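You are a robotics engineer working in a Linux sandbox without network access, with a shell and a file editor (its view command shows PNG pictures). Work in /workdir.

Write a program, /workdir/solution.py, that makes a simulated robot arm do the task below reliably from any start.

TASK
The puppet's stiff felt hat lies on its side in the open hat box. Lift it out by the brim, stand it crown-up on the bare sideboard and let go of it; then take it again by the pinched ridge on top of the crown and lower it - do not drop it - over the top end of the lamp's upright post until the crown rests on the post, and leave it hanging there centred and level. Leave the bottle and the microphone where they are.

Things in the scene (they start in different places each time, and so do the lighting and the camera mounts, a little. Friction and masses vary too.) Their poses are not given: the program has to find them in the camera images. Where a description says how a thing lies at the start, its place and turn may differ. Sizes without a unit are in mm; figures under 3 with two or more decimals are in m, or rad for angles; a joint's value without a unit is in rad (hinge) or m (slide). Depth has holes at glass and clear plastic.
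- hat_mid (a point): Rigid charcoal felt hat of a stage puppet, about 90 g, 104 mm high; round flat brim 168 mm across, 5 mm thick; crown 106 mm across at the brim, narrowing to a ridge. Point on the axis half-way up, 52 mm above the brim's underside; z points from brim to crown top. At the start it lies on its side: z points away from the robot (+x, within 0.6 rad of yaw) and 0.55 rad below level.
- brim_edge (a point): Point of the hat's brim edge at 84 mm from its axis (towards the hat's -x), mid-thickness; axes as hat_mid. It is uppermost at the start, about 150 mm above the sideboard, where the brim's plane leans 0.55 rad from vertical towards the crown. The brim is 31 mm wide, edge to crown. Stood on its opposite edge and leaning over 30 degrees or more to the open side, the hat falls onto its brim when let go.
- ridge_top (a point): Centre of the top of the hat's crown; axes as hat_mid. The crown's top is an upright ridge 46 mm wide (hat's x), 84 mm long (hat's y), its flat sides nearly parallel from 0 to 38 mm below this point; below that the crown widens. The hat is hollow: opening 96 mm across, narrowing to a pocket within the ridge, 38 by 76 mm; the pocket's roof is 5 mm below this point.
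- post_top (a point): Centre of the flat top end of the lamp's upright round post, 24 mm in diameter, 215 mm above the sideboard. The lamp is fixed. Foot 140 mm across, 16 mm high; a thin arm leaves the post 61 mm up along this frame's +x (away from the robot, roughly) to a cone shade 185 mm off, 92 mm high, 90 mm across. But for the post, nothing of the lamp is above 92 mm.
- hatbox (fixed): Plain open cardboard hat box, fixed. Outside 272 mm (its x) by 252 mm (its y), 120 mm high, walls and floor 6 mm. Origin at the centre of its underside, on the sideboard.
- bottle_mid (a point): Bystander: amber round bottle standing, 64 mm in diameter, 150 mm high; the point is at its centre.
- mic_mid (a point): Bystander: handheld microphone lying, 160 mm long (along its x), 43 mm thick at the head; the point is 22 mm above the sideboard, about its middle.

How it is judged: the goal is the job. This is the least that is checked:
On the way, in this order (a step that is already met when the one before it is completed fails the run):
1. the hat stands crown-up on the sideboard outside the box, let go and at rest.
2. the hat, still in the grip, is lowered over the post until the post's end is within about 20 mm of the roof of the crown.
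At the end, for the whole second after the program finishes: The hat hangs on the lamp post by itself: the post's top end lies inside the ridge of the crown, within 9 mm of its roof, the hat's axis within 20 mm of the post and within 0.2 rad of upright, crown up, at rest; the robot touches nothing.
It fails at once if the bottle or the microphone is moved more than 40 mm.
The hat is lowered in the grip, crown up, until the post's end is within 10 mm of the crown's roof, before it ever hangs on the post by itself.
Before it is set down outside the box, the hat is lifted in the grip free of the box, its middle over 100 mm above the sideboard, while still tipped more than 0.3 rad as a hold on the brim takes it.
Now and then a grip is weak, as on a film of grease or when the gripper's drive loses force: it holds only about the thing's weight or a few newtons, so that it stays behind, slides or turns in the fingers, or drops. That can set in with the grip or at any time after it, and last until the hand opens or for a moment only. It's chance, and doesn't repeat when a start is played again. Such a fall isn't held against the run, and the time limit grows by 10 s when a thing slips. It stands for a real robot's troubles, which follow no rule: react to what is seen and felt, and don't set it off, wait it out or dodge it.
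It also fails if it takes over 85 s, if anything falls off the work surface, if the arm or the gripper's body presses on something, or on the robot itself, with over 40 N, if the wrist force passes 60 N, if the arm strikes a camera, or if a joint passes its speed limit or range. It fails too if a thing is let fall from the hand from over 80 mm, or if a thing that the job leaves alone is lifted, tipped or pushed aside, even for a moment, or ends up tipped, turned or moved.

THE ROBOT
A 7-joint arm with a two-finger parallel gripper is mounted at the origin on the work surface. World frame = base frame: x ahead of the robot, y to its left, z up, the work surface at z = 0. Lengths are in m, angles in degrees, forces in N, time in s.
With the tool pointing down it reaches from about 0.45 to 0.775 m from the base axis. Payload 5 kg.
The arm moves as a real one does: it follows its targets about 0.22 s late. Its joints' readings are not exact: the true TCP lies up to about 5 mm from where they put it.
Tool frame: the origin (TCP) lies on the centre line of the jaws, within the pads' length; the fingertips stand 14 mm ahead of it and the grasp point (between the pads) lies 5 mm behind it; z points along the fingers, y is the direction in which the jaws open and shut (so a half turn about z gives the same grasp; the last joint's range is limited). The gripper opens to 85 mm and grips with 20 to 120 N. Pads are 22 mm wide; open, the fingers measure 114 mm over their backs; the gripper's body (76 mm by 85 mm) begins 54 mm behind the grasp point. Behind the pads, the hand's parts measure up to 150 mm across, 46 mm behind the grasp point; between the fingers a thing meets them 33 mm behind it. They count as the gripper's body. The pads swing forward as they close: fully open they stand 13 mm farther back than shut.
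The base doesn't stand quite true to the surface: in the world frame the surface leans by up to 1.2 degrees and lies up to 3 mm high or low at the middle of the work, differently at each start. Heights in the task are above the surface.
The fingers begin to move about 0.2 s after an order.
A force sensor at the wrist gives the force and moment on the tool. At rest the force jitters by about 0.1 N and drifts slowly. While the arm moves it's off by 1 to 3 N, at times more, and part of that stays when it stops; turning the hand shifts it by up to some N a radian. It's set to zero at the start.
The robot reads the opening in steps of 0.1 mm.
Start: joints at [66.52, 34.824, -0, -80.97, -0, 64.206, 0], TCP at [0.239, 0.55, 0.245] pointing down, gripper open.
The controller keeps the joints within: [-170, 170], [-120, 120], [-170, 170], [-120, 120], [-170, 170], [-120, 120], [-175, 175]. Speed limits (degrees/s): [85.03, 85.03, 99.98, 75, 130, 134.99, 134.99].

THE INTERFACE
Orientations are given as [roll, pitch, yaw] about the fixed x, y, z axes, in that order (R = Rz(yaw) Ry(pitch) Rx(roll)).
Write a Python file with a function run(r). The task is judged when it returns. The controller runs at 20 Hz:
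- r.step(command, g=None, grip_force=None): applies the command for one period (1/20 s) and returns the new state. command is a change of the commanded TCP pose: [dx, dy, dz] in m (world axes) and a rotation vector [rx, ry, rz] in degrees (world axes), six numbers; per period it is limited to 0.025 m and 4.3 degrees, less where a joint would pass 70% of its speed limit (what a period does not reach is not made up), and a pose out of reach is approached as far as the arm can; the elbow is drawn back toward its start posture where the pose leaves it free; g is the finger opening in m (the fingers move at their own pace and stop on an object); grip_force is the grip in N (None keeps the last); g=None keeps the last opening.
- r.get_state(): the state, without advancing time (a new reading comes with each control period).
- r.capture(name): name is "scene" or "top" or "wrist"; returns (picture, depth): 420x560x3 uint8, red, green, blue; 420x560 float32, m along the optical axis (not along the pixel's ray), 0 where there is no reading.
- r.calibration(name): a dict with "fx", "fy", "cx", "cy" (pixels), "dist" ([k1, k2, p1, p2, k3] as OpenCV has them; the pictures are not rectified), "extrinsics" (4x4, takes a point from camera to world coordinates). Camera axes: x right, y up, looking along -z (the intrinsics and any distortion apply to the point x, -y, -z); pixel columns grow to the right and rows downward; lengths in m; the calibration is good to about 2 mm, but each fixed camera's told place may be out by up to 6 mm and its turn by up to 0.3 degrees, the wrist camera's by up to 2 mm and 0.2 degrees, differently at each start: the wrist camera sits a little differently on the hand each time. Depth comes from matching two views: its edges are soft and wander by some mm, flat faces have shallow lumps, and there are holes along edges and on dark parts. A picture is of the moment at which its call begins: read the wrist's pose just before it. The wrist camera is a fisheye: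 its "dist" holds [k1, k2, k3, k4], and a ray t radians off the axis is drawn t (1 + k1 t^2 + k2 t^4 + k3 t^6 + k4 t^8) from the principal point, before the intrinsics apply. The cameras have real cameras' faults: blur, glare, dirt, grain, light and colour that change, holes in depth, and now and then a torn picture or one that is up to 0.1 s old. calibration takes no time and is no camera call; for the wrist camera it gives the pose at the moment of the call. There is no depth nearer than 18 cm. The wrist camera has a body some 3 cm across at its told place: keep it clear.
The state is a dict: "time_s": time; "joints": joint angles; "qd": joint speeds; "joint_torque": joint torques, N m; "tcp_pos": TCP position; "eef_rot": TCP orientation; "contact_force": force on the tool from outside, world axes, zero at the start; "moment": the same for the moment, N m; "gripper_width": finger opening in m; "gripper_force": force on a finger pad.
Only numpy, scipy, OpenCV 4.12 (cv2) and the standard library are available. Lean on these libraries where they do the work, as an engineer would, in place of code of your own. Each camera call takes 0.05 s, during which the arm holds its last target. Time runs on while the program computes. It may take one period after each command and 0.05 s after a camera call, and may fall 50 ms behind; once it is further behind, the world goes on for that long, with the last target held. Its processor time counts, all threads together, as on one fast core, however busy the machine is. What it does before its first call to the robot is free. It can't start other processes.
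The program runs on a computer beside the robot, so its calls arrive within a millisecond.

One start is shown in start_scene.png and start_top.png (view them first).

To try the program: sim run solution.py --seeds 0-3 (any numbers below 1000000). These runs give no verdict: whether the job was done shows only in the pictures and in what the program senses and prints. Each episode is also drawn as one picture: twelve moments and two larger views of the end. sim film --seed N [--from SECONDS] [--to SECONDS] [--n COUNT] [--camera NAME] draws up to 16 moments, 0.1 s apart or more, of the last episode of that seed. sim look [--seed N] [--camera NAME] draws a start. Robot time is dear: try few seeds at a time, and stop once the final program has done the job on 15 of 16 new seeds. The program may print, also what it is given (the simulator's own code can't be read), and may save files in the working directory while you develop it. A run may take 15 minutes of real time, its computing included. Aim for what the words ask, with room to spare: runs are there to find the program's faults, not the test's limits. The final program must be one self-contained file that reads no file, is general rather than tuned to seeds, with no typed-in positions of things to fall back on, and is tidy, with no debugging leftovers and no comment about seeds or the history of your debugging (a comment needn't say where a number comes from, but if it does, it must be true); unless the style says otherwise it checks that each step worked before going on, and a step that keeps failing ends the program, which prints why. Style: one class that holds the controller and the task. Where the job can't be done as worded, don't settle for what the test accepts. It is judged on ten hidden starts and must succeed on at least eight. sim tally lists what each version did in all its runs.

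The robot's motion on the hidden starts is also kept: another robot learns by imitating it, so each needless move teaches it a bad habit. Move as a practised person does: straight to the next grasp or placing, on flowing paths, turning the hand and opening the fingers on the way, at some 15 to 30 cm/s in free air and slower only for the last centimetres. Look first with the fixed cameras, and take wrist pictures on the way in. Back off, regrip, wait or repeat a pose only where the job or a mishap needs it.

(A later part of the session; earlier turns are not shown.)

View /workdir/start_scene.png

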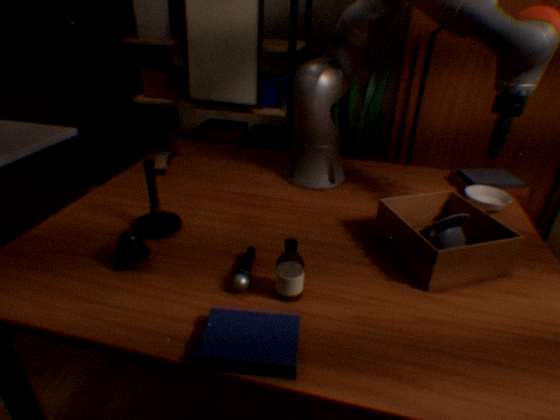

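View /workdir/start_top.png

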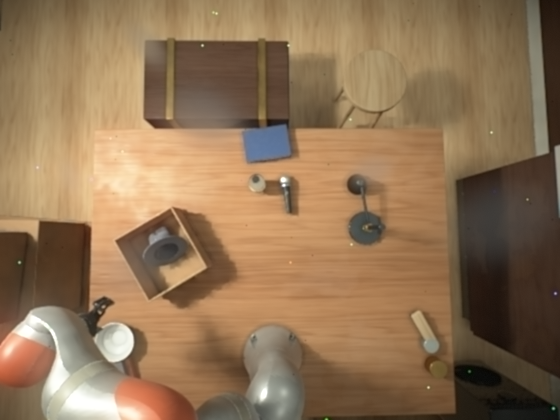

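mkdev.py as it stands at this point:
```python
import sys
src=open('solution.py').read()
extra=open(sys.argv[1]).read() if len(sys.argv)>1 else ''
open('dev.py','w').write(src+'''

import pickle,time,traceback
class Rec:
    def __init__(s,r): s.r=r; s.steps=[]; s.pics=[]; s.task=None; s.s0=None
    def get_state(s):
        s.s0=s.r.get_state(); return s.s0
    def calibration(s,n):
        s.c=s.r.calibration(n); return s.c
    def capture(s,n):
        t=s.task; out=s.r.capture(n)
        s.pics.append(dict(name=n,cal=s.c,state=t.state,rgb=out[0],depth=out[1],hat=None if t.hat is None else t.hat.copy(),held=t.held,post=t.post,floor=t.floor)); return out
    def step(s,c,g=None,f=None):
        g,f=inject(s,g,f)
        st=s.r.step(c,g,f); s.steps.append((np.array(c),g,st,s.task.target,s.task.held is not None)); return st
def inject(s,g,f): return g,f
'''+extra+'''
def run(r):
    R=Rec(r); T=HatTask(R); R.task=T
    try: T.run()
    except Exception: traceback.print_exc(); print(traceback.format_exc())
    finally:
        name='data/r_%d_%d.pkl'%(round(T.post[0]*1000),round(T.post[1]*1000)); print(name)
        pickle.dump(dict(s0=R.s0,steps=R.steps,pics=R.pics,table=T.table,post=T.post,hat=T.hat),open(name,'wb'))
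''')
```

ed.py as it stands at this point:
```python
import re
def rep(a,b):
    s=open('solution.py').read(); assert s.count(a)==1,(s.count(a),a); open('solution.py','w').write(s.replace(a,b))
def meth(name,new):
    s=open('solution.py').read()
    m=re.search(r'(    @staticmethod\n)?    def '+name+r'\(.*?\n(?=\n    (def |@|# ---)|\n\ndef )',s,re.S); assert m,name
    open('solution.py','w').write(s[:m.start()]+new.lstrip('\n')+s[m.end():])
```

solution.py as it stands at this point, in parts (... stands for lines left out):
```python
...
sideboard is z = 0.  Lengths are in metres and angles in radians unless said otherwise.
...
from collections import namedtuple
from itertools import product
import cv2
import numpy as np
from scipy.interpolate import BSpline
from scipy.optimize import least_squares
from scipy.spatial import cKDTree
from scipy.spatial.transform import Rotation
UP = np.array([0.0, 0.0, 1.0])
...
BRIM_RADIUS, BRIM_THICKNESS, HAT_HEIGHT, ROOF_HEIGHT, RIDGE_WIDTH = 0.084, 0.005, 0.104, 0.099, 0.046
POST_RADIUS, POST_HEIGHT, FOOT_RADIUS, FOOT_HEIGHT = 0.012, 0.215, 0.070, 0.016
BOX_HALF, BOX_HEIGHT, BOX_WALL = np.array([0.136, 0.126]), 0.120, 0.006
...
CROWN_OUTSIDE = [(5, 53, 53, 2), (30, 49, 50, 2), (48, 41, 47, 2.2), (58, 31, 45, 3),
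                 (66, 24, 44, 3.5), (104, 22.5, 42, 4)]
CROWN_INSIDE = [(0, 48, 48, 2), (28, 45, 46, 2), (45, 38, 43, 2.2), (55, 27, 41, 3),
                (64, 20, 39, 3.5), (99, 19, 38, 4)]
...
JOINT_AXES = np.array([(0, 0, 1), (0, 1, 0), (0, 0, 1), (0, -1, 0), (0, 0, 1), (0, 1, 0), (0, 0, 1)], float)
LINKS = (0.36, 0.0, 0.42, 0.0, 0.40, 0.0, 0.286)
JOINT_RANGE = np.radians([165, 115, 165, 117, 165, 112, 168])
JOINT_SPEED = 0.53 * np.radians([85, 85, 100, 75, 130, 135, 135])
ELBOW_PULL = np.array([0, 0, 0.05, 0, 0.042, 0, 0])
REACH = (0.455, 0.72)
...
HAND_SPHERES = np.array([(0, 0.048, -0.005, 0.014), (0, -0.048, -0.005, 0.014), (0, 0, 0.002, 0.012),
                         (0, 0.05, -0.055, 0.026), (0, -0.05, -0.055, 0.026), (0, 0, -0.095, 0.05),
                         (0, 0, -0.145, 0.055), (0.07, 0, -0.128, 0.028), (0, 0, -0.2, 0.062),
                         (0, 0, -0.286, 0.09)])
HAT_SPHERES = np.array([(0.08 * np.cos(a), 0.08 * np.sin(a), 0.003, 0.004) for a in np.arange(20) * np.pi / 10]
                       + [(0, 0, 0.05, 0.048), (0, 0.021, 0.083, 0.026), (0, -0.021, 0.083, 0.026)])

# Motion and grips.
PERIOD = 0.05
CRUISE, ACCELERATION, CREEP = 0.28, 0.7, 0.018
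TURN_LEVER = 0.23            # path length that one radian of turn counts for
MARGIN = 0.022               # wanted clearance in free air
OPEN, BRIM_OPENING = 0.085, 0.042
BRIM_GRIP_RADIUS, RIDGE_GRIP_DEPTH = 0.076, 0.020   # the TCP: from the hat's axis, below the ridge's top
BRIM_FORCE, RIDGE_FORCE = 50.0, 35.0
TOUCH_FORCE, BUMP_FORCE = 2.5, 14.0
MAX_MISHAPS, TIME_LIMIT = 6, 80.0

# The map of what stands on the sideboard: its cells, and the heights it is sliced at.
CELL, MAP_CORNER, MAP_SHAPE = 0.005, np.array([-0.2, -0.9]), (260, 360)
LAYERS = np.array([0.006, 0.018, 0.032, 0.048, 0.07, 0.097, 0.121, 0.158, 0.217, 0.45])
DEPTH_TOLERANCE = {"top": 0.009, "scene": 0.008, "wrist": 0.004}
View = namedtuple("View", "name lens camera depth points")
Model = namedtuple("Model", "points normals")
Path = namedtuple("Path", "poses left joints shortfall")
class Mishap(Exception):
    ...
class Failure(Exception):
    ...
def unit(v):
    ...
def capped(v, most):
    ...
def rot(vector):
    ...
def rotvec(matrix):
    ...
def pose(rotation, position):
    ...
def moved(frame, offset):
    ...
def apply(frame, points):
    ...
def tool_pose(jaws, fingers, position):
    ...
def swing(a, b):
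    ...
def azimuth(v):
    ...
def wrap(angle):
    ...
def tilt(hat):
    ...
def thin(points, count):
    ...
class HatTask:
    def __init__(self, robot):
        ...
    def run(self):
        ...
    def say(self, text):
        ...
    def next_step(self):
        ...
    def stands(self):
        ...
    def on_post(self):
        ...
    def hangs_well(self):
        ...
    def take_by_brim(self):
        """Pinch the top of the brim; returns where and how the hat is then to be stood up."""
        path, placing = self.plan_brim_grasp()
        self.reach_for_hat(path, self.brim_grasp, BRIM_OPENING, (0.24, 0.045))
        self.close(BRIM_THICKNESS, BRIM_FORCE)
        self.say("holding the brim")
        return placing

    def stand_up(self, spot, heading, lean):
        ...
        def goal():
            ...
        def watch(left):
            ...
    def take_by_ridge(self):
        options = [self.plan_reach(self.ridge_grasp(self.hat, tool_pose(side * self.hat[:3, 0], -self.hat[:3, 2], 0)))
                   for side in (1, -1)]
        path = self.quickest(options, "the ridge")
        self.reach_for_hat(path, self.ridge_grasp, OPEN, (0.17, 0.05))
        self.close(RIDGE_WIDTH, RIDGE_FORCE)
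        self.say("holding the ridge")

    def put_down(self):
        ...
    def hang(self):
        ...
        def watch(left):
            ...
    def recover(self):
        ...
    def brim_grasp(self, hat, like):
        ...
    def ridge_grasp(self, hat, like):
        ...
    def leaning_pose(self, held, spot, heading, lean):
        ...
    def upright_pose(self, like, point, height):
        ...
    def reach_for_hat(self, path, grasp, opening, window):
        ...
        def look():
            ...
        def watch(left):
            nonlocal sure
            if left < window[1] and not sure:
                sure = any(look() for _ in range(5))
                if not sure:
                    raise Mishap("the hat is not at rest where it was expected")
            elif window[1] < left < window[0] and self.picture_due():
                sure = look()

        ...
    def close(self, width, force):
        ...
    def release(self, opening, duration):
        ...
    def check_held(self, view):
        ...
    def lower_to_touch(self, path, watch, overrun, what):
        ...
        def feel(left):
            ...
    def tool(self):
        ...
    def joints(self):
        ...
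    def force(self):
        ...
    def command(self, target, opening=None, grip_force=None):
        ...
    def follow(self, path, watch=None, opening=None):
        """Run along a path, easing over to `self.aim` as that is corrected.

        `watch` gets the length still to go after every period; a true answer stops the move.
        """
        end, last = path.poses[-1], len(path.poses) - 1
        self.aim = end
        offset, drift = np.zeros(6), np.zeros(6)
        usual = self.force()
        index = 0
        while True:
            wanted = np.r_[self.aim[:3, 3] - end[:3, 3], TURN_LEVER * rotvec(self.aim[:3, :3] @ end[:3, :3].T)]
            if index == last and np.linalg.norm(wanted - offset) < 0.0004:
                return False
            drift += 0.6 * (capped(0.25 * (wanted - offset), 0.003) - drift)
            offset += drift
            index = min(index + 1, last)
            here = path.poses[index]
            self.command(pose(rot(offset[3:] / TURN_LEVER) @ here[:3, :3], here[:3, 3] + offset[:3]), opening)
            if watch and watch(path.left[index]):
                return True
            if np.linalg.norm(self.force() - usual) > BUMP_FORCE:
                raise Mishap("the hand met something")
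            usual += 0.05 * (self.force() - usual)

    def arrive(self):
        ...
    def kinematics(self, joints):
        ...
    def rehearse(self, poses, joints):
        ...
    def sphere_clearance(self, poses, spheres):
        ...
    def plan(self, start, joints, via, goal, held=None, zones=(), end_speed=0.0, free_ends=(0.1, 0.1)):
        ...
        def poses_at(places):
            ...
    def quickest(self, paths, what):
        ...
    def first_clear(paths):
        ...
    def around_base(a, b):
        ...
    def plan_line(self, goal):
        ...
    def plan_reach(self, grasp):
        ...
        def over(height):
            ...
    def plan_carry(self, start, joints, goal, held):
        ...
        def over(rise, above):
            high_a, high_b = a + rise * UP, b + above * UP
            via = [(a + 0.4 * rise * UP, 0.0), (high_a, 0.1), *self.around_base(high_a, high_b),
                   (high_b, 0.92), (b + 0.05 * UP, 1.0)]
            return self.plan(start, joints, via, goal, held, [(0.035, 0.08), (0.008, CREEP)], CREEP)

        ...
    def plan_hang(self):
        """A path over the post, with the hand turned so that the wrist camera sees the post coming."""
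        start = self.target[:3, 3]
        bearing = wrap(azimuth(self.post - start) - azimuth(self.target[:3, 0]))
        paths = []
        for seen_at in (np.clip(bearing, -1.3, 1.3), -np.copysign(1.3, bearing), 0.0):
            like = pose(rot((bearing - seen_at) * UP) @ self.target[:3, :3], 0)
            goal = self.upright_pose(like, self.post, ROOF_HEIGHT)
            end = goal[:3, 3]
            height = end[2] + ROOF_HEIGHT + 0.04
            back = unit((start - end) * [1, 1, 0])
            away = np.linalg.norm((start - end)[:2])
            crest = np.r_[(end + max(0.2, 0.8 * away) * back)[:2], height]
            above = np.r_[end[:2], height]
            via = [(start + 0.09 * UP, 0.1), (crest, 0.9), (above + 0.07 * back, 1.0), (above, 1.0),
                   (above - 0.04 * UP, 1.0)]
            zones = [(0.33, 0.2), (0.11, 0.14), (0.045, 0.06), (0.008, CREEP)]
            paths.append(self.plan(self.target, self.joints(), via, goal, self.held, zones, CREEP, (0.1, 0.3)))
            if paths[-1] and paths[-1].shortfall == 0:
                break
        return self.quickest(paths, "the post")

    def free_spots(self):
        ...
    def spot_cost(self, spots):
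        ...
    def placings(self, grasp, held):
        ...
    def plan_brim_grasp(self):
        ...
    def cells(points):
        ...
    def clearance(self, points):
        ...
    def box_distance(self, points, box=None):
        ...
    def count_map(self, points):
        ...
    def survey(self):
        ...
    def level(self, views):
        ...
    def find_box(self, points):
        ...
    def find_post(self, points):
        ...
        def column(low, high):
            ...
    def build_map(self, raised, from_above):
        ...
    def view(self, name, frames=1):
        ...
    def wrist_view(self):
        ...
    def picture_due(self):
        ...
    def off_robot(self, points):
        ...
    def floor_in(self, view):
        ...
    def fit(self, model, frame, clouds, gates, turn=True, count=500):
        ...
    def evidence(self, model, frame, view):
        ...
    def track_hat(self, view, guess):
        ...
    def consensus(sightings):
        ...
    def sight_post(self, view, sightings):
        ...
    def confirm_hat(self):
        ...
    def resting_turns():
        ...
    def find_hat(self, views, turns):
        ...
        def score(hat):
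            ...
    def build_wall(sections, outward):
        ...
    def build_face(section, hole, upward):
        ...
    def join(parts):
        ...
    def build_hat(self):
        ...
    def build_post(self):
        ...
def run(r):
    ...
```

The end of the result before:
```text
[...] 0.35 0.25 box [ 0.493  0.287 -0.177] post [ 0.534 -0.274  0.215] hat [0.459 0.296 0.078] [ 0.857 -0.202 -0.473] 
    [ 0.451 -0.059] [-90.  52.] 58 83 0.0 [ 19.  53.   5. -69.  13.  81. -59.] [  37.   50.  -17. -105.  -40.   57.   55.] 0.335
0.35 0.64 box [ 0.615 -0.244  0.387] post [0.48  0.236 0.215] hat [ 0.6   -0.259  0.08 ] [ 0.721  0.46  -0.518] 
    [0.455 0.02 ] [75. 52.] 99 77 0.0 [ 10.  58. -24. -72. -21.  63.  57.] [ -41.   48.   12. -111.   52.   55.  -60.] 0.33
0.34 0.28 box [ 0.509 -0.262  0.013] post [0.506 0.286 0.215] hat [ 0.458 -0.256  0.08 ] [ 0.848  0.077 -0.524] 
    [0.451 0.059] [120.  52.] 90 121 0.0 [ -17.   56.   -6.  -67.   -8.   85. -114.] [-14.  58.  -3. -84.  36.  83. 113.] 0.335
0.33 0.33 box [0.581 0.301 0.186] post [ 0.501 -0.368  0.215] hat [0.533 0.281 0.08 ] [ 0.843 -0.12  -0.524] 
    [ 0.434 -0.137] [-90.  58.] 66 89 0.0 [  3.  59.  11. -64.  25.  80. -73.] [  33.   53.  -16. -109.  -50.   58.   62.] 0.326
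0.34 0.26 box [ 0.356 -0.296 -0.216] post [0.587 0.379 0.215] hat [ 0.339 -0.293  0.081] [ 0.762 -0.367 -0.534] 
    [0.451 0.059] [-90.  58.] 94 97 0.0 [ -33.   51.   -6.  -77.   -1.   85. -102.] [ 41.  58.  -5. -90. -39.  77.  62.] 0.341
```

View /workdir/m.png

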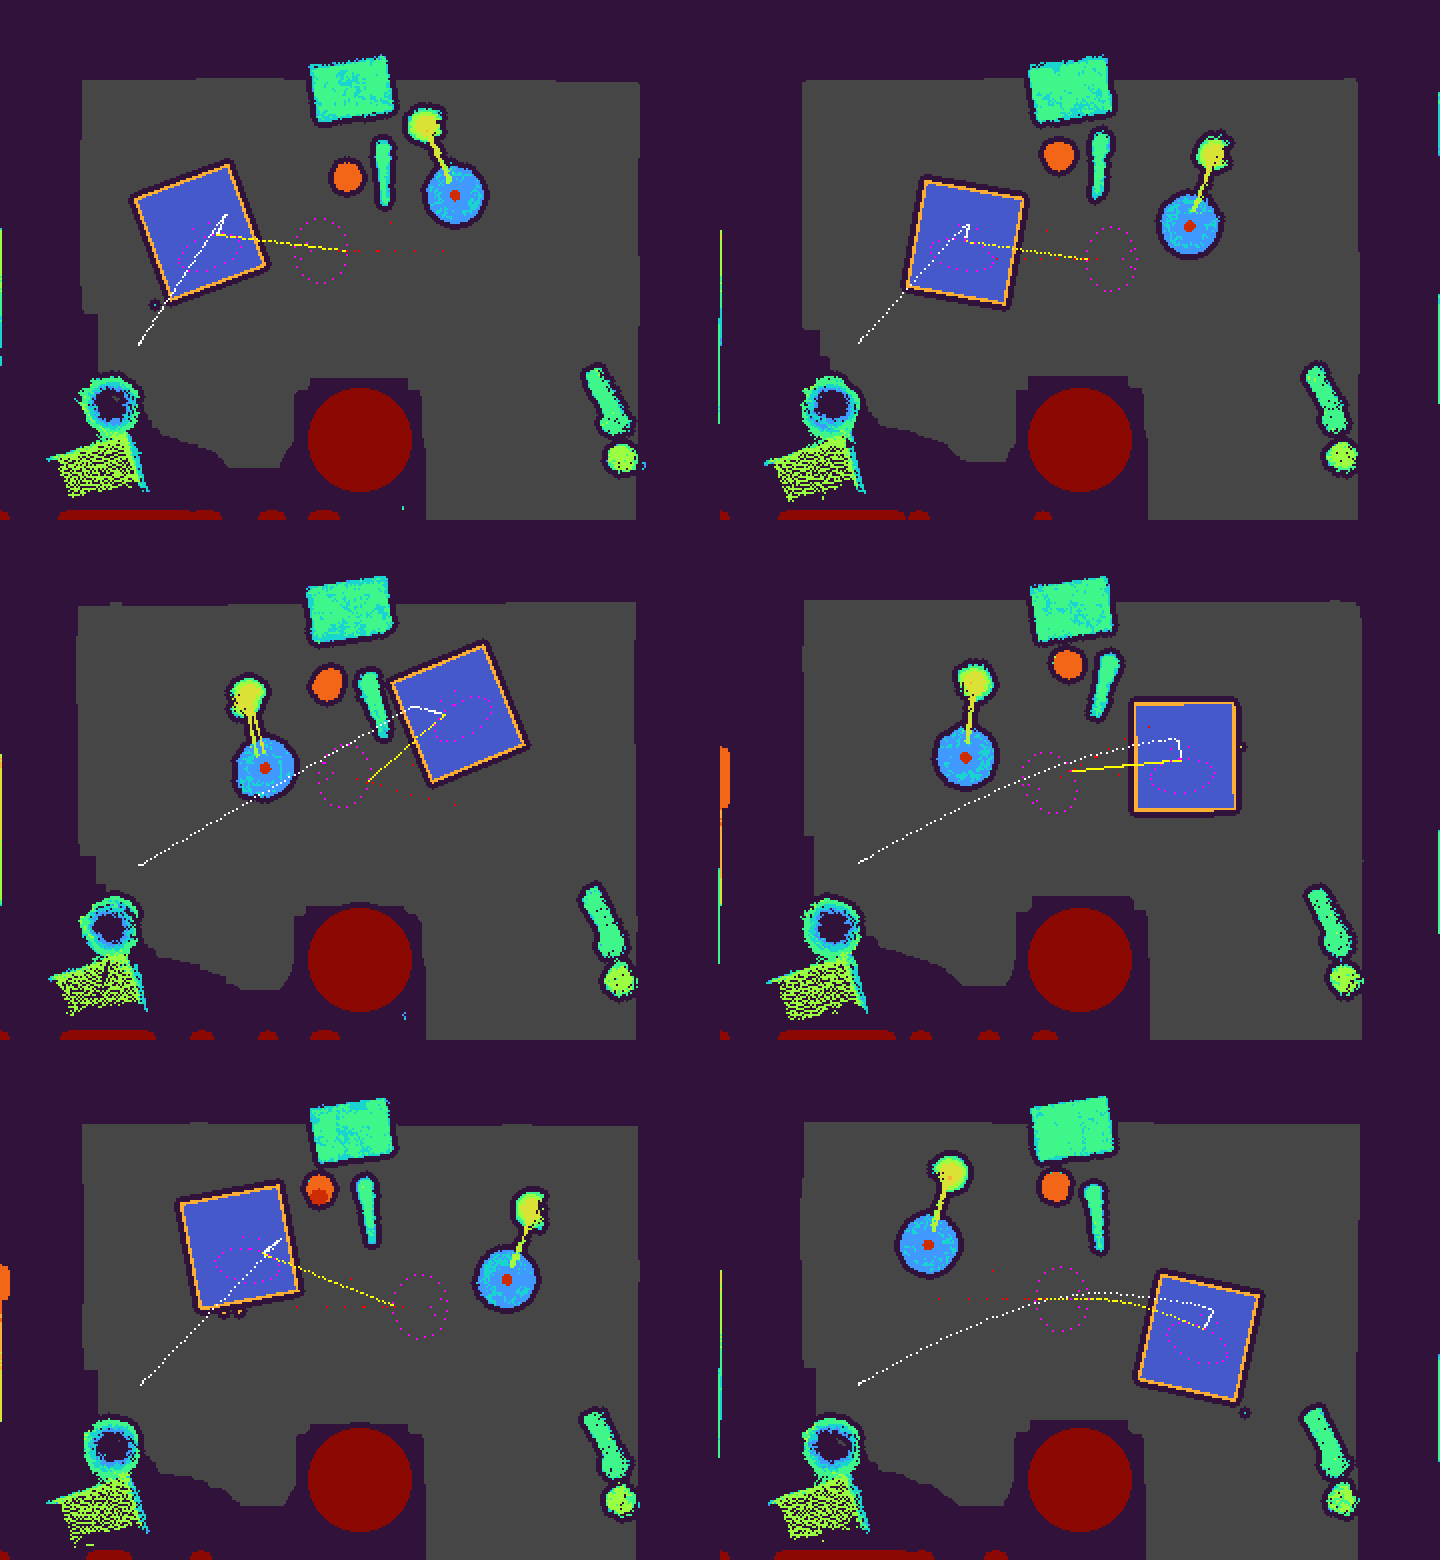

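```bash
cd /workdir; python3 mkdev.py; sim run dev.py --seeds 2-2
```

```text
seed 2: ran (5.86 s, 0.26 s of it while the program computed)
  peaks (forces smoothed over 0.04 s; joint_speed as a share of its limit): {'wrist_N': 21.8, 'joint_speed': 0.47}
  printed:
    [  4.4 s] holding the brim
    [  4.6 s] mishap: the hand met something
    [  4.6 s] giving up: no recovery yet
    data/r_534_-274.pkl
seed 2 drawn, picture: /workdir/pics/film_8_2.png
1 run
```

```bash
cd /workdir; cat > lg.py <<'E'
import pickle,sys,numpy as np
import solution as S
from scipy.spatial.transform import Rotation as Ro
np.set_printoptions(precision=1,suppress=True,linewidth=220,floatmode='fixed')
o=pickle.load(open(sys.argv[1],'rb')); a,b=float(sys.argv[2]),float(sys.argv[3]); k=int(sys.argv[4]) if len(sys.argv)>4 else 1
Ti=np.linalg.inv(o['table']); pp=None
for i,(c,g,s,t,h) in enumerate(o['steps']):
    p=S.apply(Ti,s['tcp_pos']); v=0 if pp is None else np.linalg.norm(p-pp)/(s['time_s']-tt); pp=p; tt=s['time_s']
    if a<=s['time_s']<=b and i%k==0: print('%.2f'%s['time_s'],p*1e3,'dz %.1f v %.2f'%((t[2,3]+c[2]-p[2])*1e3,v),'F',s['contact_force'],'M',s['moment']*100,'w %.1f gf %.1f'%(s['gripper_width']*1e3,s['gripper_force']),g,int(h))
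E
python3 lg.py data/r_534_-274.pkl 2.5 6
cat > trk.py <<'E'
import pickle,sys,time,numpy as np,cv2
import solution as S
np.set_printoptions(precision=1,suppress=True,linewidth=220,floatmode='fixed')
class Fake:
    def __init__(s,o): s.o=o; s.i=0
    def get_state(s): return s.o['s0']
    def calibration(s,n):
        return s.o['pics'][s.i]['cal'] if s.i<len(s.o['pics']) and s.o['pics'][s.i]['name']==n and not (s.i==5 and s.first) else s.w0
    def capture(s,n): p=s.o['pics'][s.i]; s.i+=1; return p['rgb'],p['depth']
def toolof(st):
    return S.pose(S.Rotation.from_euler('xyz',st['eef_rot'],degrees=True).as_matrix(),st['tcp_pos'])
def load(f):
    o=pickle.load(open(f,'rb')); F=Fake(o); F.first=True
    w=[p for p in o['pics'] if p['name']=='wrist'][0]
    F.w0=dict(w['cal'],extrinsics=toolof(o['s0'])@np.linalg.inv(toolof(w['state']))@w['cal']['extrinsics'])
    T=S.HatTask(F); T.survey(); F.first=False
    return o,F,T
if __name__=='__main__':
    o,F,T=load(sys.argv[1]); print('survey hat',T.hat[:3,3]*1e3,T.hat[:3,2]*57.3,'post',T.post*1e3); ims=[]
    while F.i<len(o['pics']):
        p=o['pics'][F.i]; T.state=p['state']
        if p['name']!='wrist': F.i+=1; continue
        t0=time.process_time(); v=T.view('wrist'); T.floor=p['floor']
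        g=p['hat'] if p['held'] is None else T.tool()@p['held']
        ev=[]; e0=T.evidence; T.evidence=lambda *a:(ev.append((a[1],e0(*a))),ev[-1][1])[1]
        h=T.track_hat(v,g); H,e=ev[0]
        Hs=H if p['held'] is None else np.linalg.inv(T.tool())@H
        line='%.2f %s %s'%(p['state']['time_s'],'free' if p['held'] is None else 'held','ok ' if h is not None else 'BAD')+f' {Hs[:3,3]*1e3} {Hs[:3,2]*57.3} yaw {np.degrees(S.azimuth(Hs[:3,0])):.1f} ev {e[0]} {e[1]} floor {T.floor_in(v)*1e3:.1f}'
        if p['held'] is not None and abs(p['held'][2,2])>.8:
            T.post=p['post'].copy(); L=[]; T.sight_post(v,L); line+=f' | d {np.linalg.norm((T.tool()[:2,3]-T.post[:2]))*1e3:.0f} '
            if len(ev)>1: line+=f'post {ev[1][0][:3,3]*1e3} {ev[1][1][0]} {ev[1][1][1]} {len(L)}'
        del T.evidence
        print(line,'%.0fms'%((time.process_time()-t0)*1e3))
        im=p['rgb'][...,::-1].copy(); im[p['depth']==0]//=2
        P=S.apply(np.linalg.inv(v.camera)@H,T.hat_model.points[::12])*[1,-1,-1]
        for u in cv2.fisheye.projectPoints(P[:,None],np.zeros(3),np.zeros(3),v.lens['matrix'],v.lens['dist'])[0].reshape(-1,2): cv2.circle(im,tuple(int(x) for x in u.clip(-999,999)),1,(0,255,0) if h is not None else (0,0,255),-1)
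        cv2.putText(im,'%.2f'%p['state']['time_s'],(5,25),0,.9,(255,255,255),2); ims.append(cv2.resize(im,(336,252)))
    ims=ims[-30:]; ims+=[ims[0]*0]*(-len(ims)%5); cv2.imwrite('m.png',np.vstack([np.hstack(ims[i:i+5]) for i in range(0,len(ims),5)]))
E
export OMP_NUM_THREADS=1 OPENBLAS_NUM_THREADS=1; python3 trk.py data/r_534_-274.pkl
```

View /workdir/m.png

View /workdir/pics/film_8_2.png

```text
2.51 [523.4 302.3 246.3] dz -6.4 v 0.18 F [ 1.9 -1.1 -0.3] M [-18.8 -55.8  -0.1] w 42.0 gf 0.0 0.042 0
2.56 [528.5 297.3 245.0] dz -9.9 v 0.15 F [ 0.4 -0.3  0.6] M [-15.0 -50.1  -0.2] w 42.0 gf 0.0 0.042 0
2.61 [533.3 292.6 243.4] dz -15.3 v 0.14 F [0.0 0.3 0.5] M [-13.4 -49.3  -1.4] w 42.0 gf 0.0 0.042 0
2.71 [541.4 283.4 237.5] dz -17.3 v 0.14 F [ 1.2 -0.6 -1.0] M [-18.9 -59.0   0.5] w 42.0 gf 0.0 0.042 0
2.76 [543.9 279.9 234.0] dz -21.1 v 0.11 F [ 1.5 -0.0 -0.3] M [-18.7 -57.0   1.7] w 42.0 gf 0.0 0.042 0
2.81 [545.1 277.3 229.9] dz -24.4 v 0.10 F [ 1.0 -1.1  0.0] M [-18.0 -58.4   0.5] w 42.0 gf 0.0 0.042 0
2.91 [543.6 275.0 219.1] dz -21.0 v 0.11 F [-0.2 -0.1 -1.7] M [-16.9 -57.9  -0.9] w 42.0 gf 0.0 0.042 0
2.96 [542.2 274.6 214.3] dz -23.5 v 0.10 F [ 0.3 -0.6  0.0] M [-16.4 -55.8  -1.0] w 42.0 gf 0.0 0.042 0
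3.01 [540.4 274.7 209.2] dz -25.5 v 0.11 F [ 0.3 -0.6  0.4] M [-15.9 -56.6  -0.8] w 42.0 gf 0.0 0.042 0
3.11 [535.3 275.5 197.7] dz -20.3 v 0.13 F [-0.0  0.1 -1.1] M [-15.6 -57.8  -0.8] w 42.0 gf 0.0 0.042 0
3.16 [533.0 275.9 192.7] dz -20.6 v 0.11 F [ 0.3 -0.4  0.2] M [-15.8 -57.1  -0.5] w 42.0 gf 0.0 0.042 0
3.21 [530.7 276.4 187.9] dz -20.2 v 0.11 F [ 0.0 -0.7 -0.1] M [-15.0 -55.9  -1.0] w 42.0 gf 0.0 0.042 0
3.26 [528.3 276.9 183.0] dz -18.9 v 0.11 F [-0.1 -0.5 -0.7] M [-15.2 -56.8  -0.8] w 42.0 gf 0.0 0.042 0
3.31 [525.9 277.5 178.2] dz -17.1 v 0.11 F [ 0.2 -0.8 -0.1] M [-15.5 -57.0  -1.1] w 42.0 gf 0.0 0.042 0
3.36 [523.7 278.0 173.7] dz -15.7 v 0.10 F [ 0.0 -0.2 -0.2] M [-15.3 -57.4  -0.0] w 42.0 gf 0.0 0.042 0
3.41 [521.7 278.4 169.6] dz -14.6 v 0.09 F [-0.1  0.2 -0.2] M [-16.1 -57.5  -0.7] w 42.0 gf 0.0 0.042 0
3.46 [519.8 278.8 165.9] dz -13.9 v 0.08 F [ 0.1 -0.0 -0.3] M [-15.6 -57.2  -0.5] w 42.0 gf 0.0 0.042 0
3.51 [518.0 279.2 162.4] dz -13.4 v 0.08 F [ 0.4 -0.2  0.1] M [-15.4 -57.2  -1.8] w 42.0 gf 0.0 0.042 0
3.56 [516.3 279.6 159.0] dz -13.1 v 0.08 F [ 0.4  0.2 -0.3] M [-15.3 -57.7  -0.3] w 42.0 gf 0.0 0.042 0
3.61 [514.7 280.0 155.8] dz -12.1 v 0.07 F [-0.0 -0.4  0.0] M [-15.2 -57.5  -0.9] w 42.0 gf 0.0 0.042 0
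3.66 [513.1 280.4 152.7] dz -10.2 v 0.07 F [-0.2 -0.3 -0.6] M [-15.5 -56.9  -1.2] w 42.0 gf 0.0 0.042 0
3.71 [511.6 280.7 149.9] dz -8.0 v 0.06 F [-0.2 -0.2 -0.4] M [-15.5 -57.5  -1.2] w 42.0 gf 0.0 0.042 0
3.76 [510.3 281.0 147.5] dz -5.6 v 0.05 F [-0.6  0.1 -0.4] M [-15.4 -57.5  -0.9] w 42.0 gf 0.0 None 0
3.81 [509.4 281.2 145.7] dz -3.7 v 0.04 F [-0.4  0.4 -0.3] M [-15.7 -57.7  -0.7] w 42.0 gf 0.0 None 0
3.86 [508.7 281.4 144.4] dz -2.5 v 0.03 F [-0.1 -0.2  0.1] M [-15.7 -57.5  -1.4] w 42.0 gf 0.0 0.0 0
3.91 [508.2 281.4 143.5] dz -1.6 v 0.02 F [-0.0  0.1 -0.1] M [-15.5 -58.0  -0.6] w 42.0 gf 0.0 None 0
3.96 [507.9 281.5 142.9] dz -1.0 v 0.01 F [-0.0 -0.1 -0.2] M [-15.0 -57.4  -0.9] w 42.0 gf 0.0 None 0
4.01 [507.7 281.6 142.6] dz -0.6 v 0.01 F [ 0.4 -0.0 -0.2] M [-15.9 -57.1  -0.8] w 42.0 gf 0.0 None 0
4.06 [507.6 281.6 142.3] dz -0.4 v 0.01 F [ 0.4 -0.2 -0.3] M [-15.4 -58.3  -1.4] w 36.1 gf 0.0 None 0
4.11 [507.5 281.6 142.2] dz -0.2 v 0.00 F [ 0.2 -0.0 -0.1] M [-15.1 -57.4  -1.6] w 28.7 gf 0.0 None 0
4.16 [507.5 281.6 142.1] dz -0.2 v 0.00 F [-0.0 -0.1  0.1] M [-15.4 -57.7  -1.2] w 21.2 gf 0.0 None 0
4.21 [507.5 281.6 142.0] dz -0.1 v 0.00 F [ 0.1 -0.1  0.1] M [-15.9 -57.7  -1.2] w 13.7 gf 0.0 None 0
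4.26 [507.2 281.7 142.3] dz -0.3 v 0.01 F [-8.3  0.7 29.7] M [ 91.4 402.9   8.3] w 6.3 gf 11.0 None 0
4.31 [507.0 282.0 142.8] dz -0.9 v 0.01 F [-4.9  0.9 20.5] M [ 60.6 257.8   3.7] w 3.3 gf 49.3 None 0
4.36 [507.0 282.0 142.8] dz -0.9 v 0.00 F [-5.2  0.8 21.1] M [ 62.8 268.9   5.3] w 3.3 gf 49.3 None 0
4.41 [507.0 282.0 142.8] dz 0.0 v 0.00 F [-5.2  0.8 21.2] M [ 62.6 268.5   4.8] w 3.3 gf 49.3 None 1
4.46 [507.0 282.0 142.9] dz 2.6 v 0.00 F [-5.0  0.9 19.7] M [ 58.6 249.2   4.3] w 3.1 gf 49.2 None 1
4.51 [507.0 281.9 143.1] dz 6.7 v 0.00 F [-3.7  0.9 13.0] M [ 38.4 153.6   2.6] w 3.1 gf 49.1 None 1
4.56 [507.2 281.8 143.7] dz 12.2 v 0.01 F [-0.6  0.5 -0.5] M [ -4.5 -44.4  -2.7] w 3.1 gf 48.9 None 1
survey hat [459.5 296.5  77.9] [ 49.1 -11.6 -27.1] post [ 534.0 -274.3  215.0]
1.81 free ok  [465.2 291.1  78.0] [ 47.8 -10.9 -29.6] yaw 166.8 ev 338 11 floor -2.1 19ms
2.01 free ok  [465.6 291.0  78.0] [ 47.9 -10.6 -29.5] yaw 168.8 ev 351 14 floor -2.4 15ms
2.21 free ok  [465.7 291.8  78.3] [ 47.7 -11.1 -29.7] yaw 169.4 ev 361 19 floor -2.7 14ms
2.41 free ok  [465.8 291.6  78.6] [ 47.5 -11.1 -30.0] yaw 168.1 ev 234 16 floor -3.0 13ms
2.61 free ok  [466.0 291.4  79.0] [ 47.2 -11.2 -30.5] yaw 167.4 ev 209 15 floor -3.4 12ms
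2.81 free ok  [466.2 291.2  79.0] [ 47.1 -11.2 -30.6] yaw 168.5 ev 230 17 floor -3.6 12ms
3.01 free ok  [466.1 291.4  78.9] [ 47.0 -11.5 -30.6] yaw 167.8 ev 228 17 floor -3.8 13ms
```

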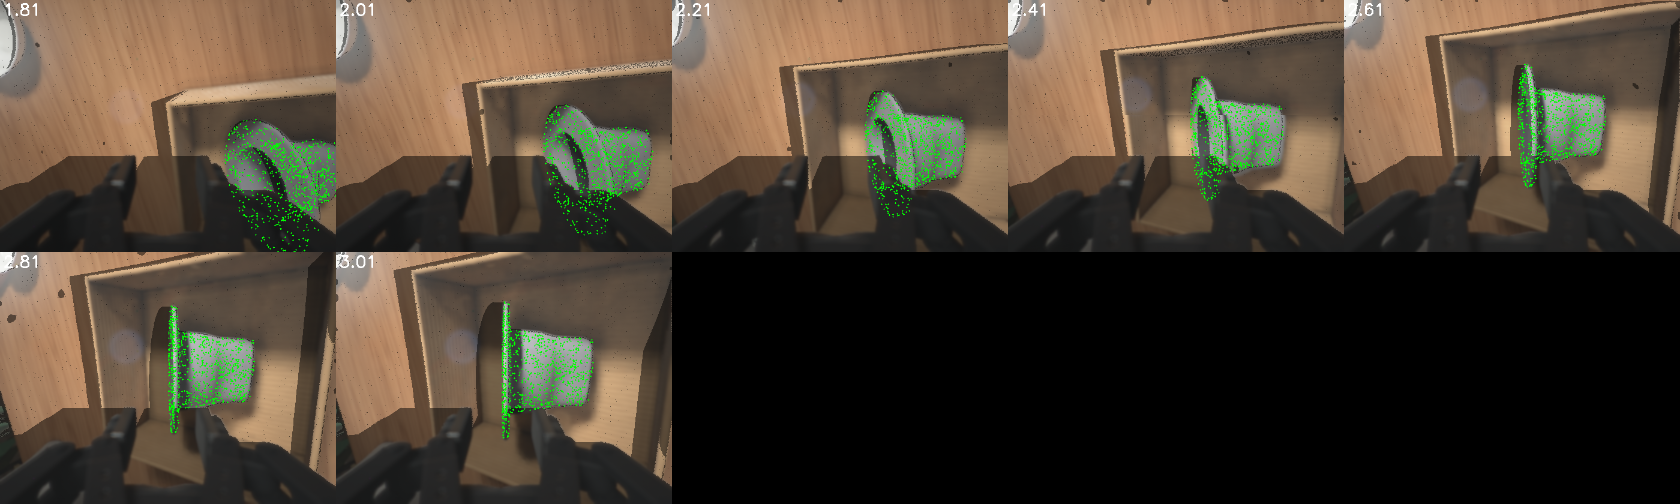

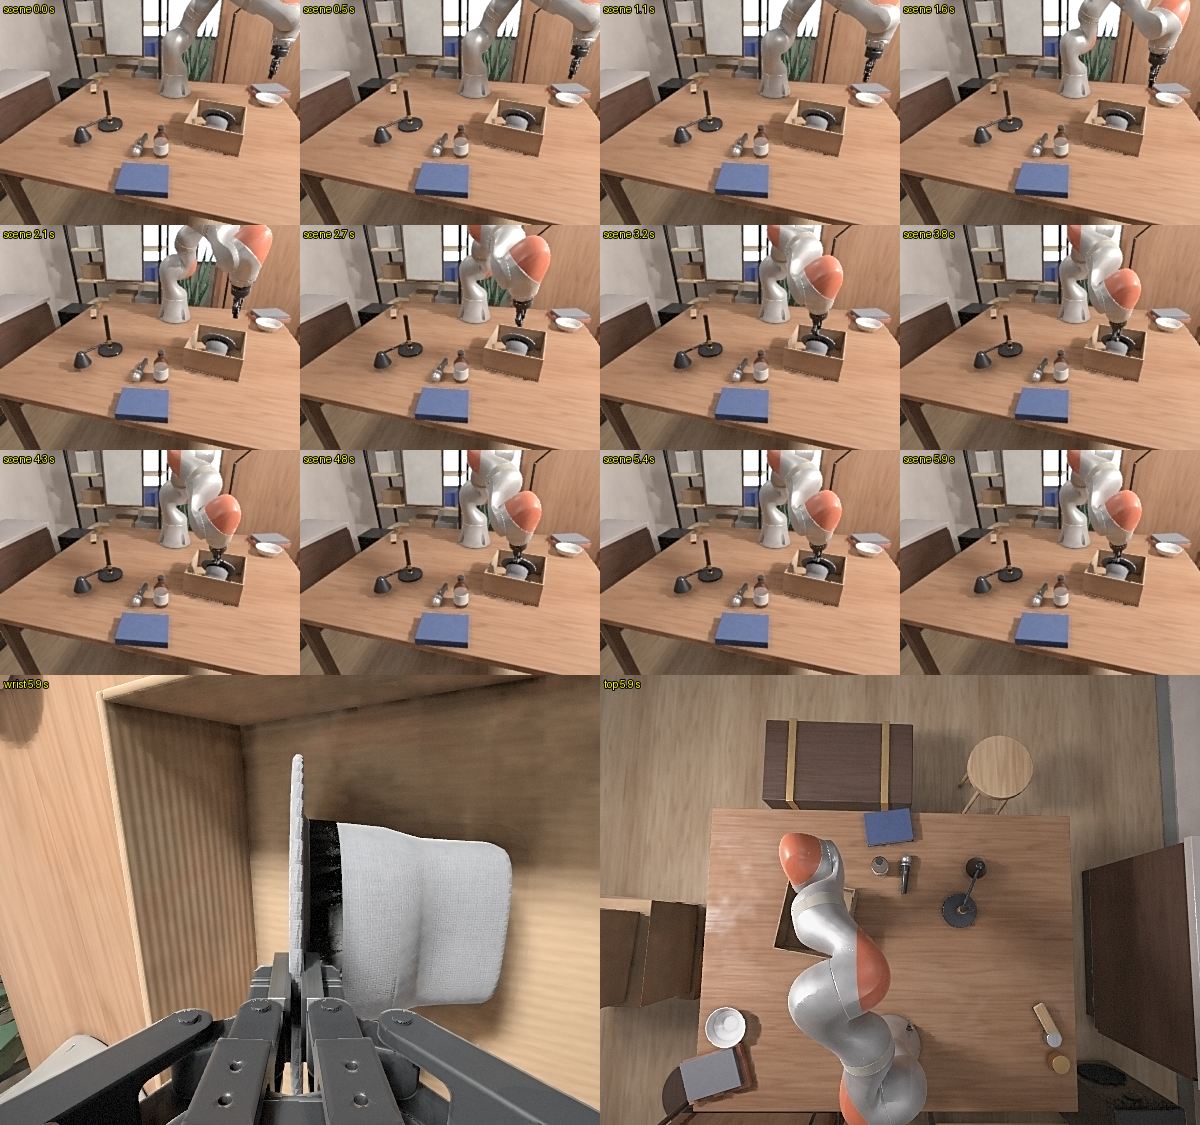

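```bash
cd /workdir; cat > e2.py <<'E'
from ed import *
rep("BRIM_FORCE, RIDGE_FORCE = 50.0, 35.0\nTOUCH_FORCE, BUMP_FORCE = 2.5, 14.0","GRIP_FORCE, TOUCH_FORCE, BUMP_FORCE = 25.0, 2.0, 12.0")
rep("self.close(BRIM_THICKNESS, BRIM_FORCE)","self.close(BRIM_THICKNESS)")
rep("self.close(RIDGE_WIDTH, RIDGE_FORCE)","self.close(RIDGE_WIDTH)")
rep("0.28, 0.7, 0.018","0.28, 0.7, 0.010")
meth('close','''
    def close(self, width):
        """Grip, easing upwards as the pads meet so that they do not jam the hat against its support."""
        start = self.target
        self.command(start, 0.0, GRIP_FORCE)
        for _ in range(30):
            before = self.state["gripper_width"]
            rise = min(self.target[2, 3] - start[2, 3] + 0.0007, 0.005) if before < width + 0.03 else 0.0
            self.command(moved(start, rise * UP))
            if before < width + 0.004 and before - self.state["gripper_width"] < 0.0008:
                break
        self.grip_width = self.state["gripper_width"]
        if abs(self.grip_width - width) > 0.0035:
            raise Mishap(f"the fingers closed to {self.grip_width * 1000:.0f} mm, not on the hat")
        self.held = np.linalg.inv(moved(start, 0.001 * UP)) @ self.hat
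''')
rep("if np.linalg.norm(self.force() - usual) > BUMP_FORCE:","if min(np.linalg.norm(self.force() - usual), np.linalg.norm(self.force())) > BUMP_FORCE:")
rep("(0.24, 0.045))","(0.16, 0.045))")
rep("(0.17, 0.05))","(0.14, 0.05))")
rep("elif window[1] < left < window[0] and self.picture_due():","elif left < window[0] and not sure and self.picture_due():")
rep("[(0.035, 0.08), (0.008, CREEP)]","[(0.025, 0.07), (0.004, CREEP)]")
rep("(0.045, 0.06), (0.008, CREEP)]","(0.045, 0.07), (0.004, CREEP)]")
E
python3 e2.py; python3 mkdev.py; sim run dev.py --seeds 2-2
```

```text
seed 2: ran (11.18 s, 0.28 s of it while the program computed)
  peaks (forces smoothed over 0.04 s; joint_speed as a share of its limit): {'wrist_N': 9.59, 'joint_speed': 0.52}
  printed:
    [  4.1 s] holding the brim
    [  9.9 s] mishap: did not feel the sideboard
    [  9.9 s] giving up: no recovery yet
    data/r_534_-274.pkl
seed 2 drawn, picture: /workdir/pics/film_9_2.png
1 run
```

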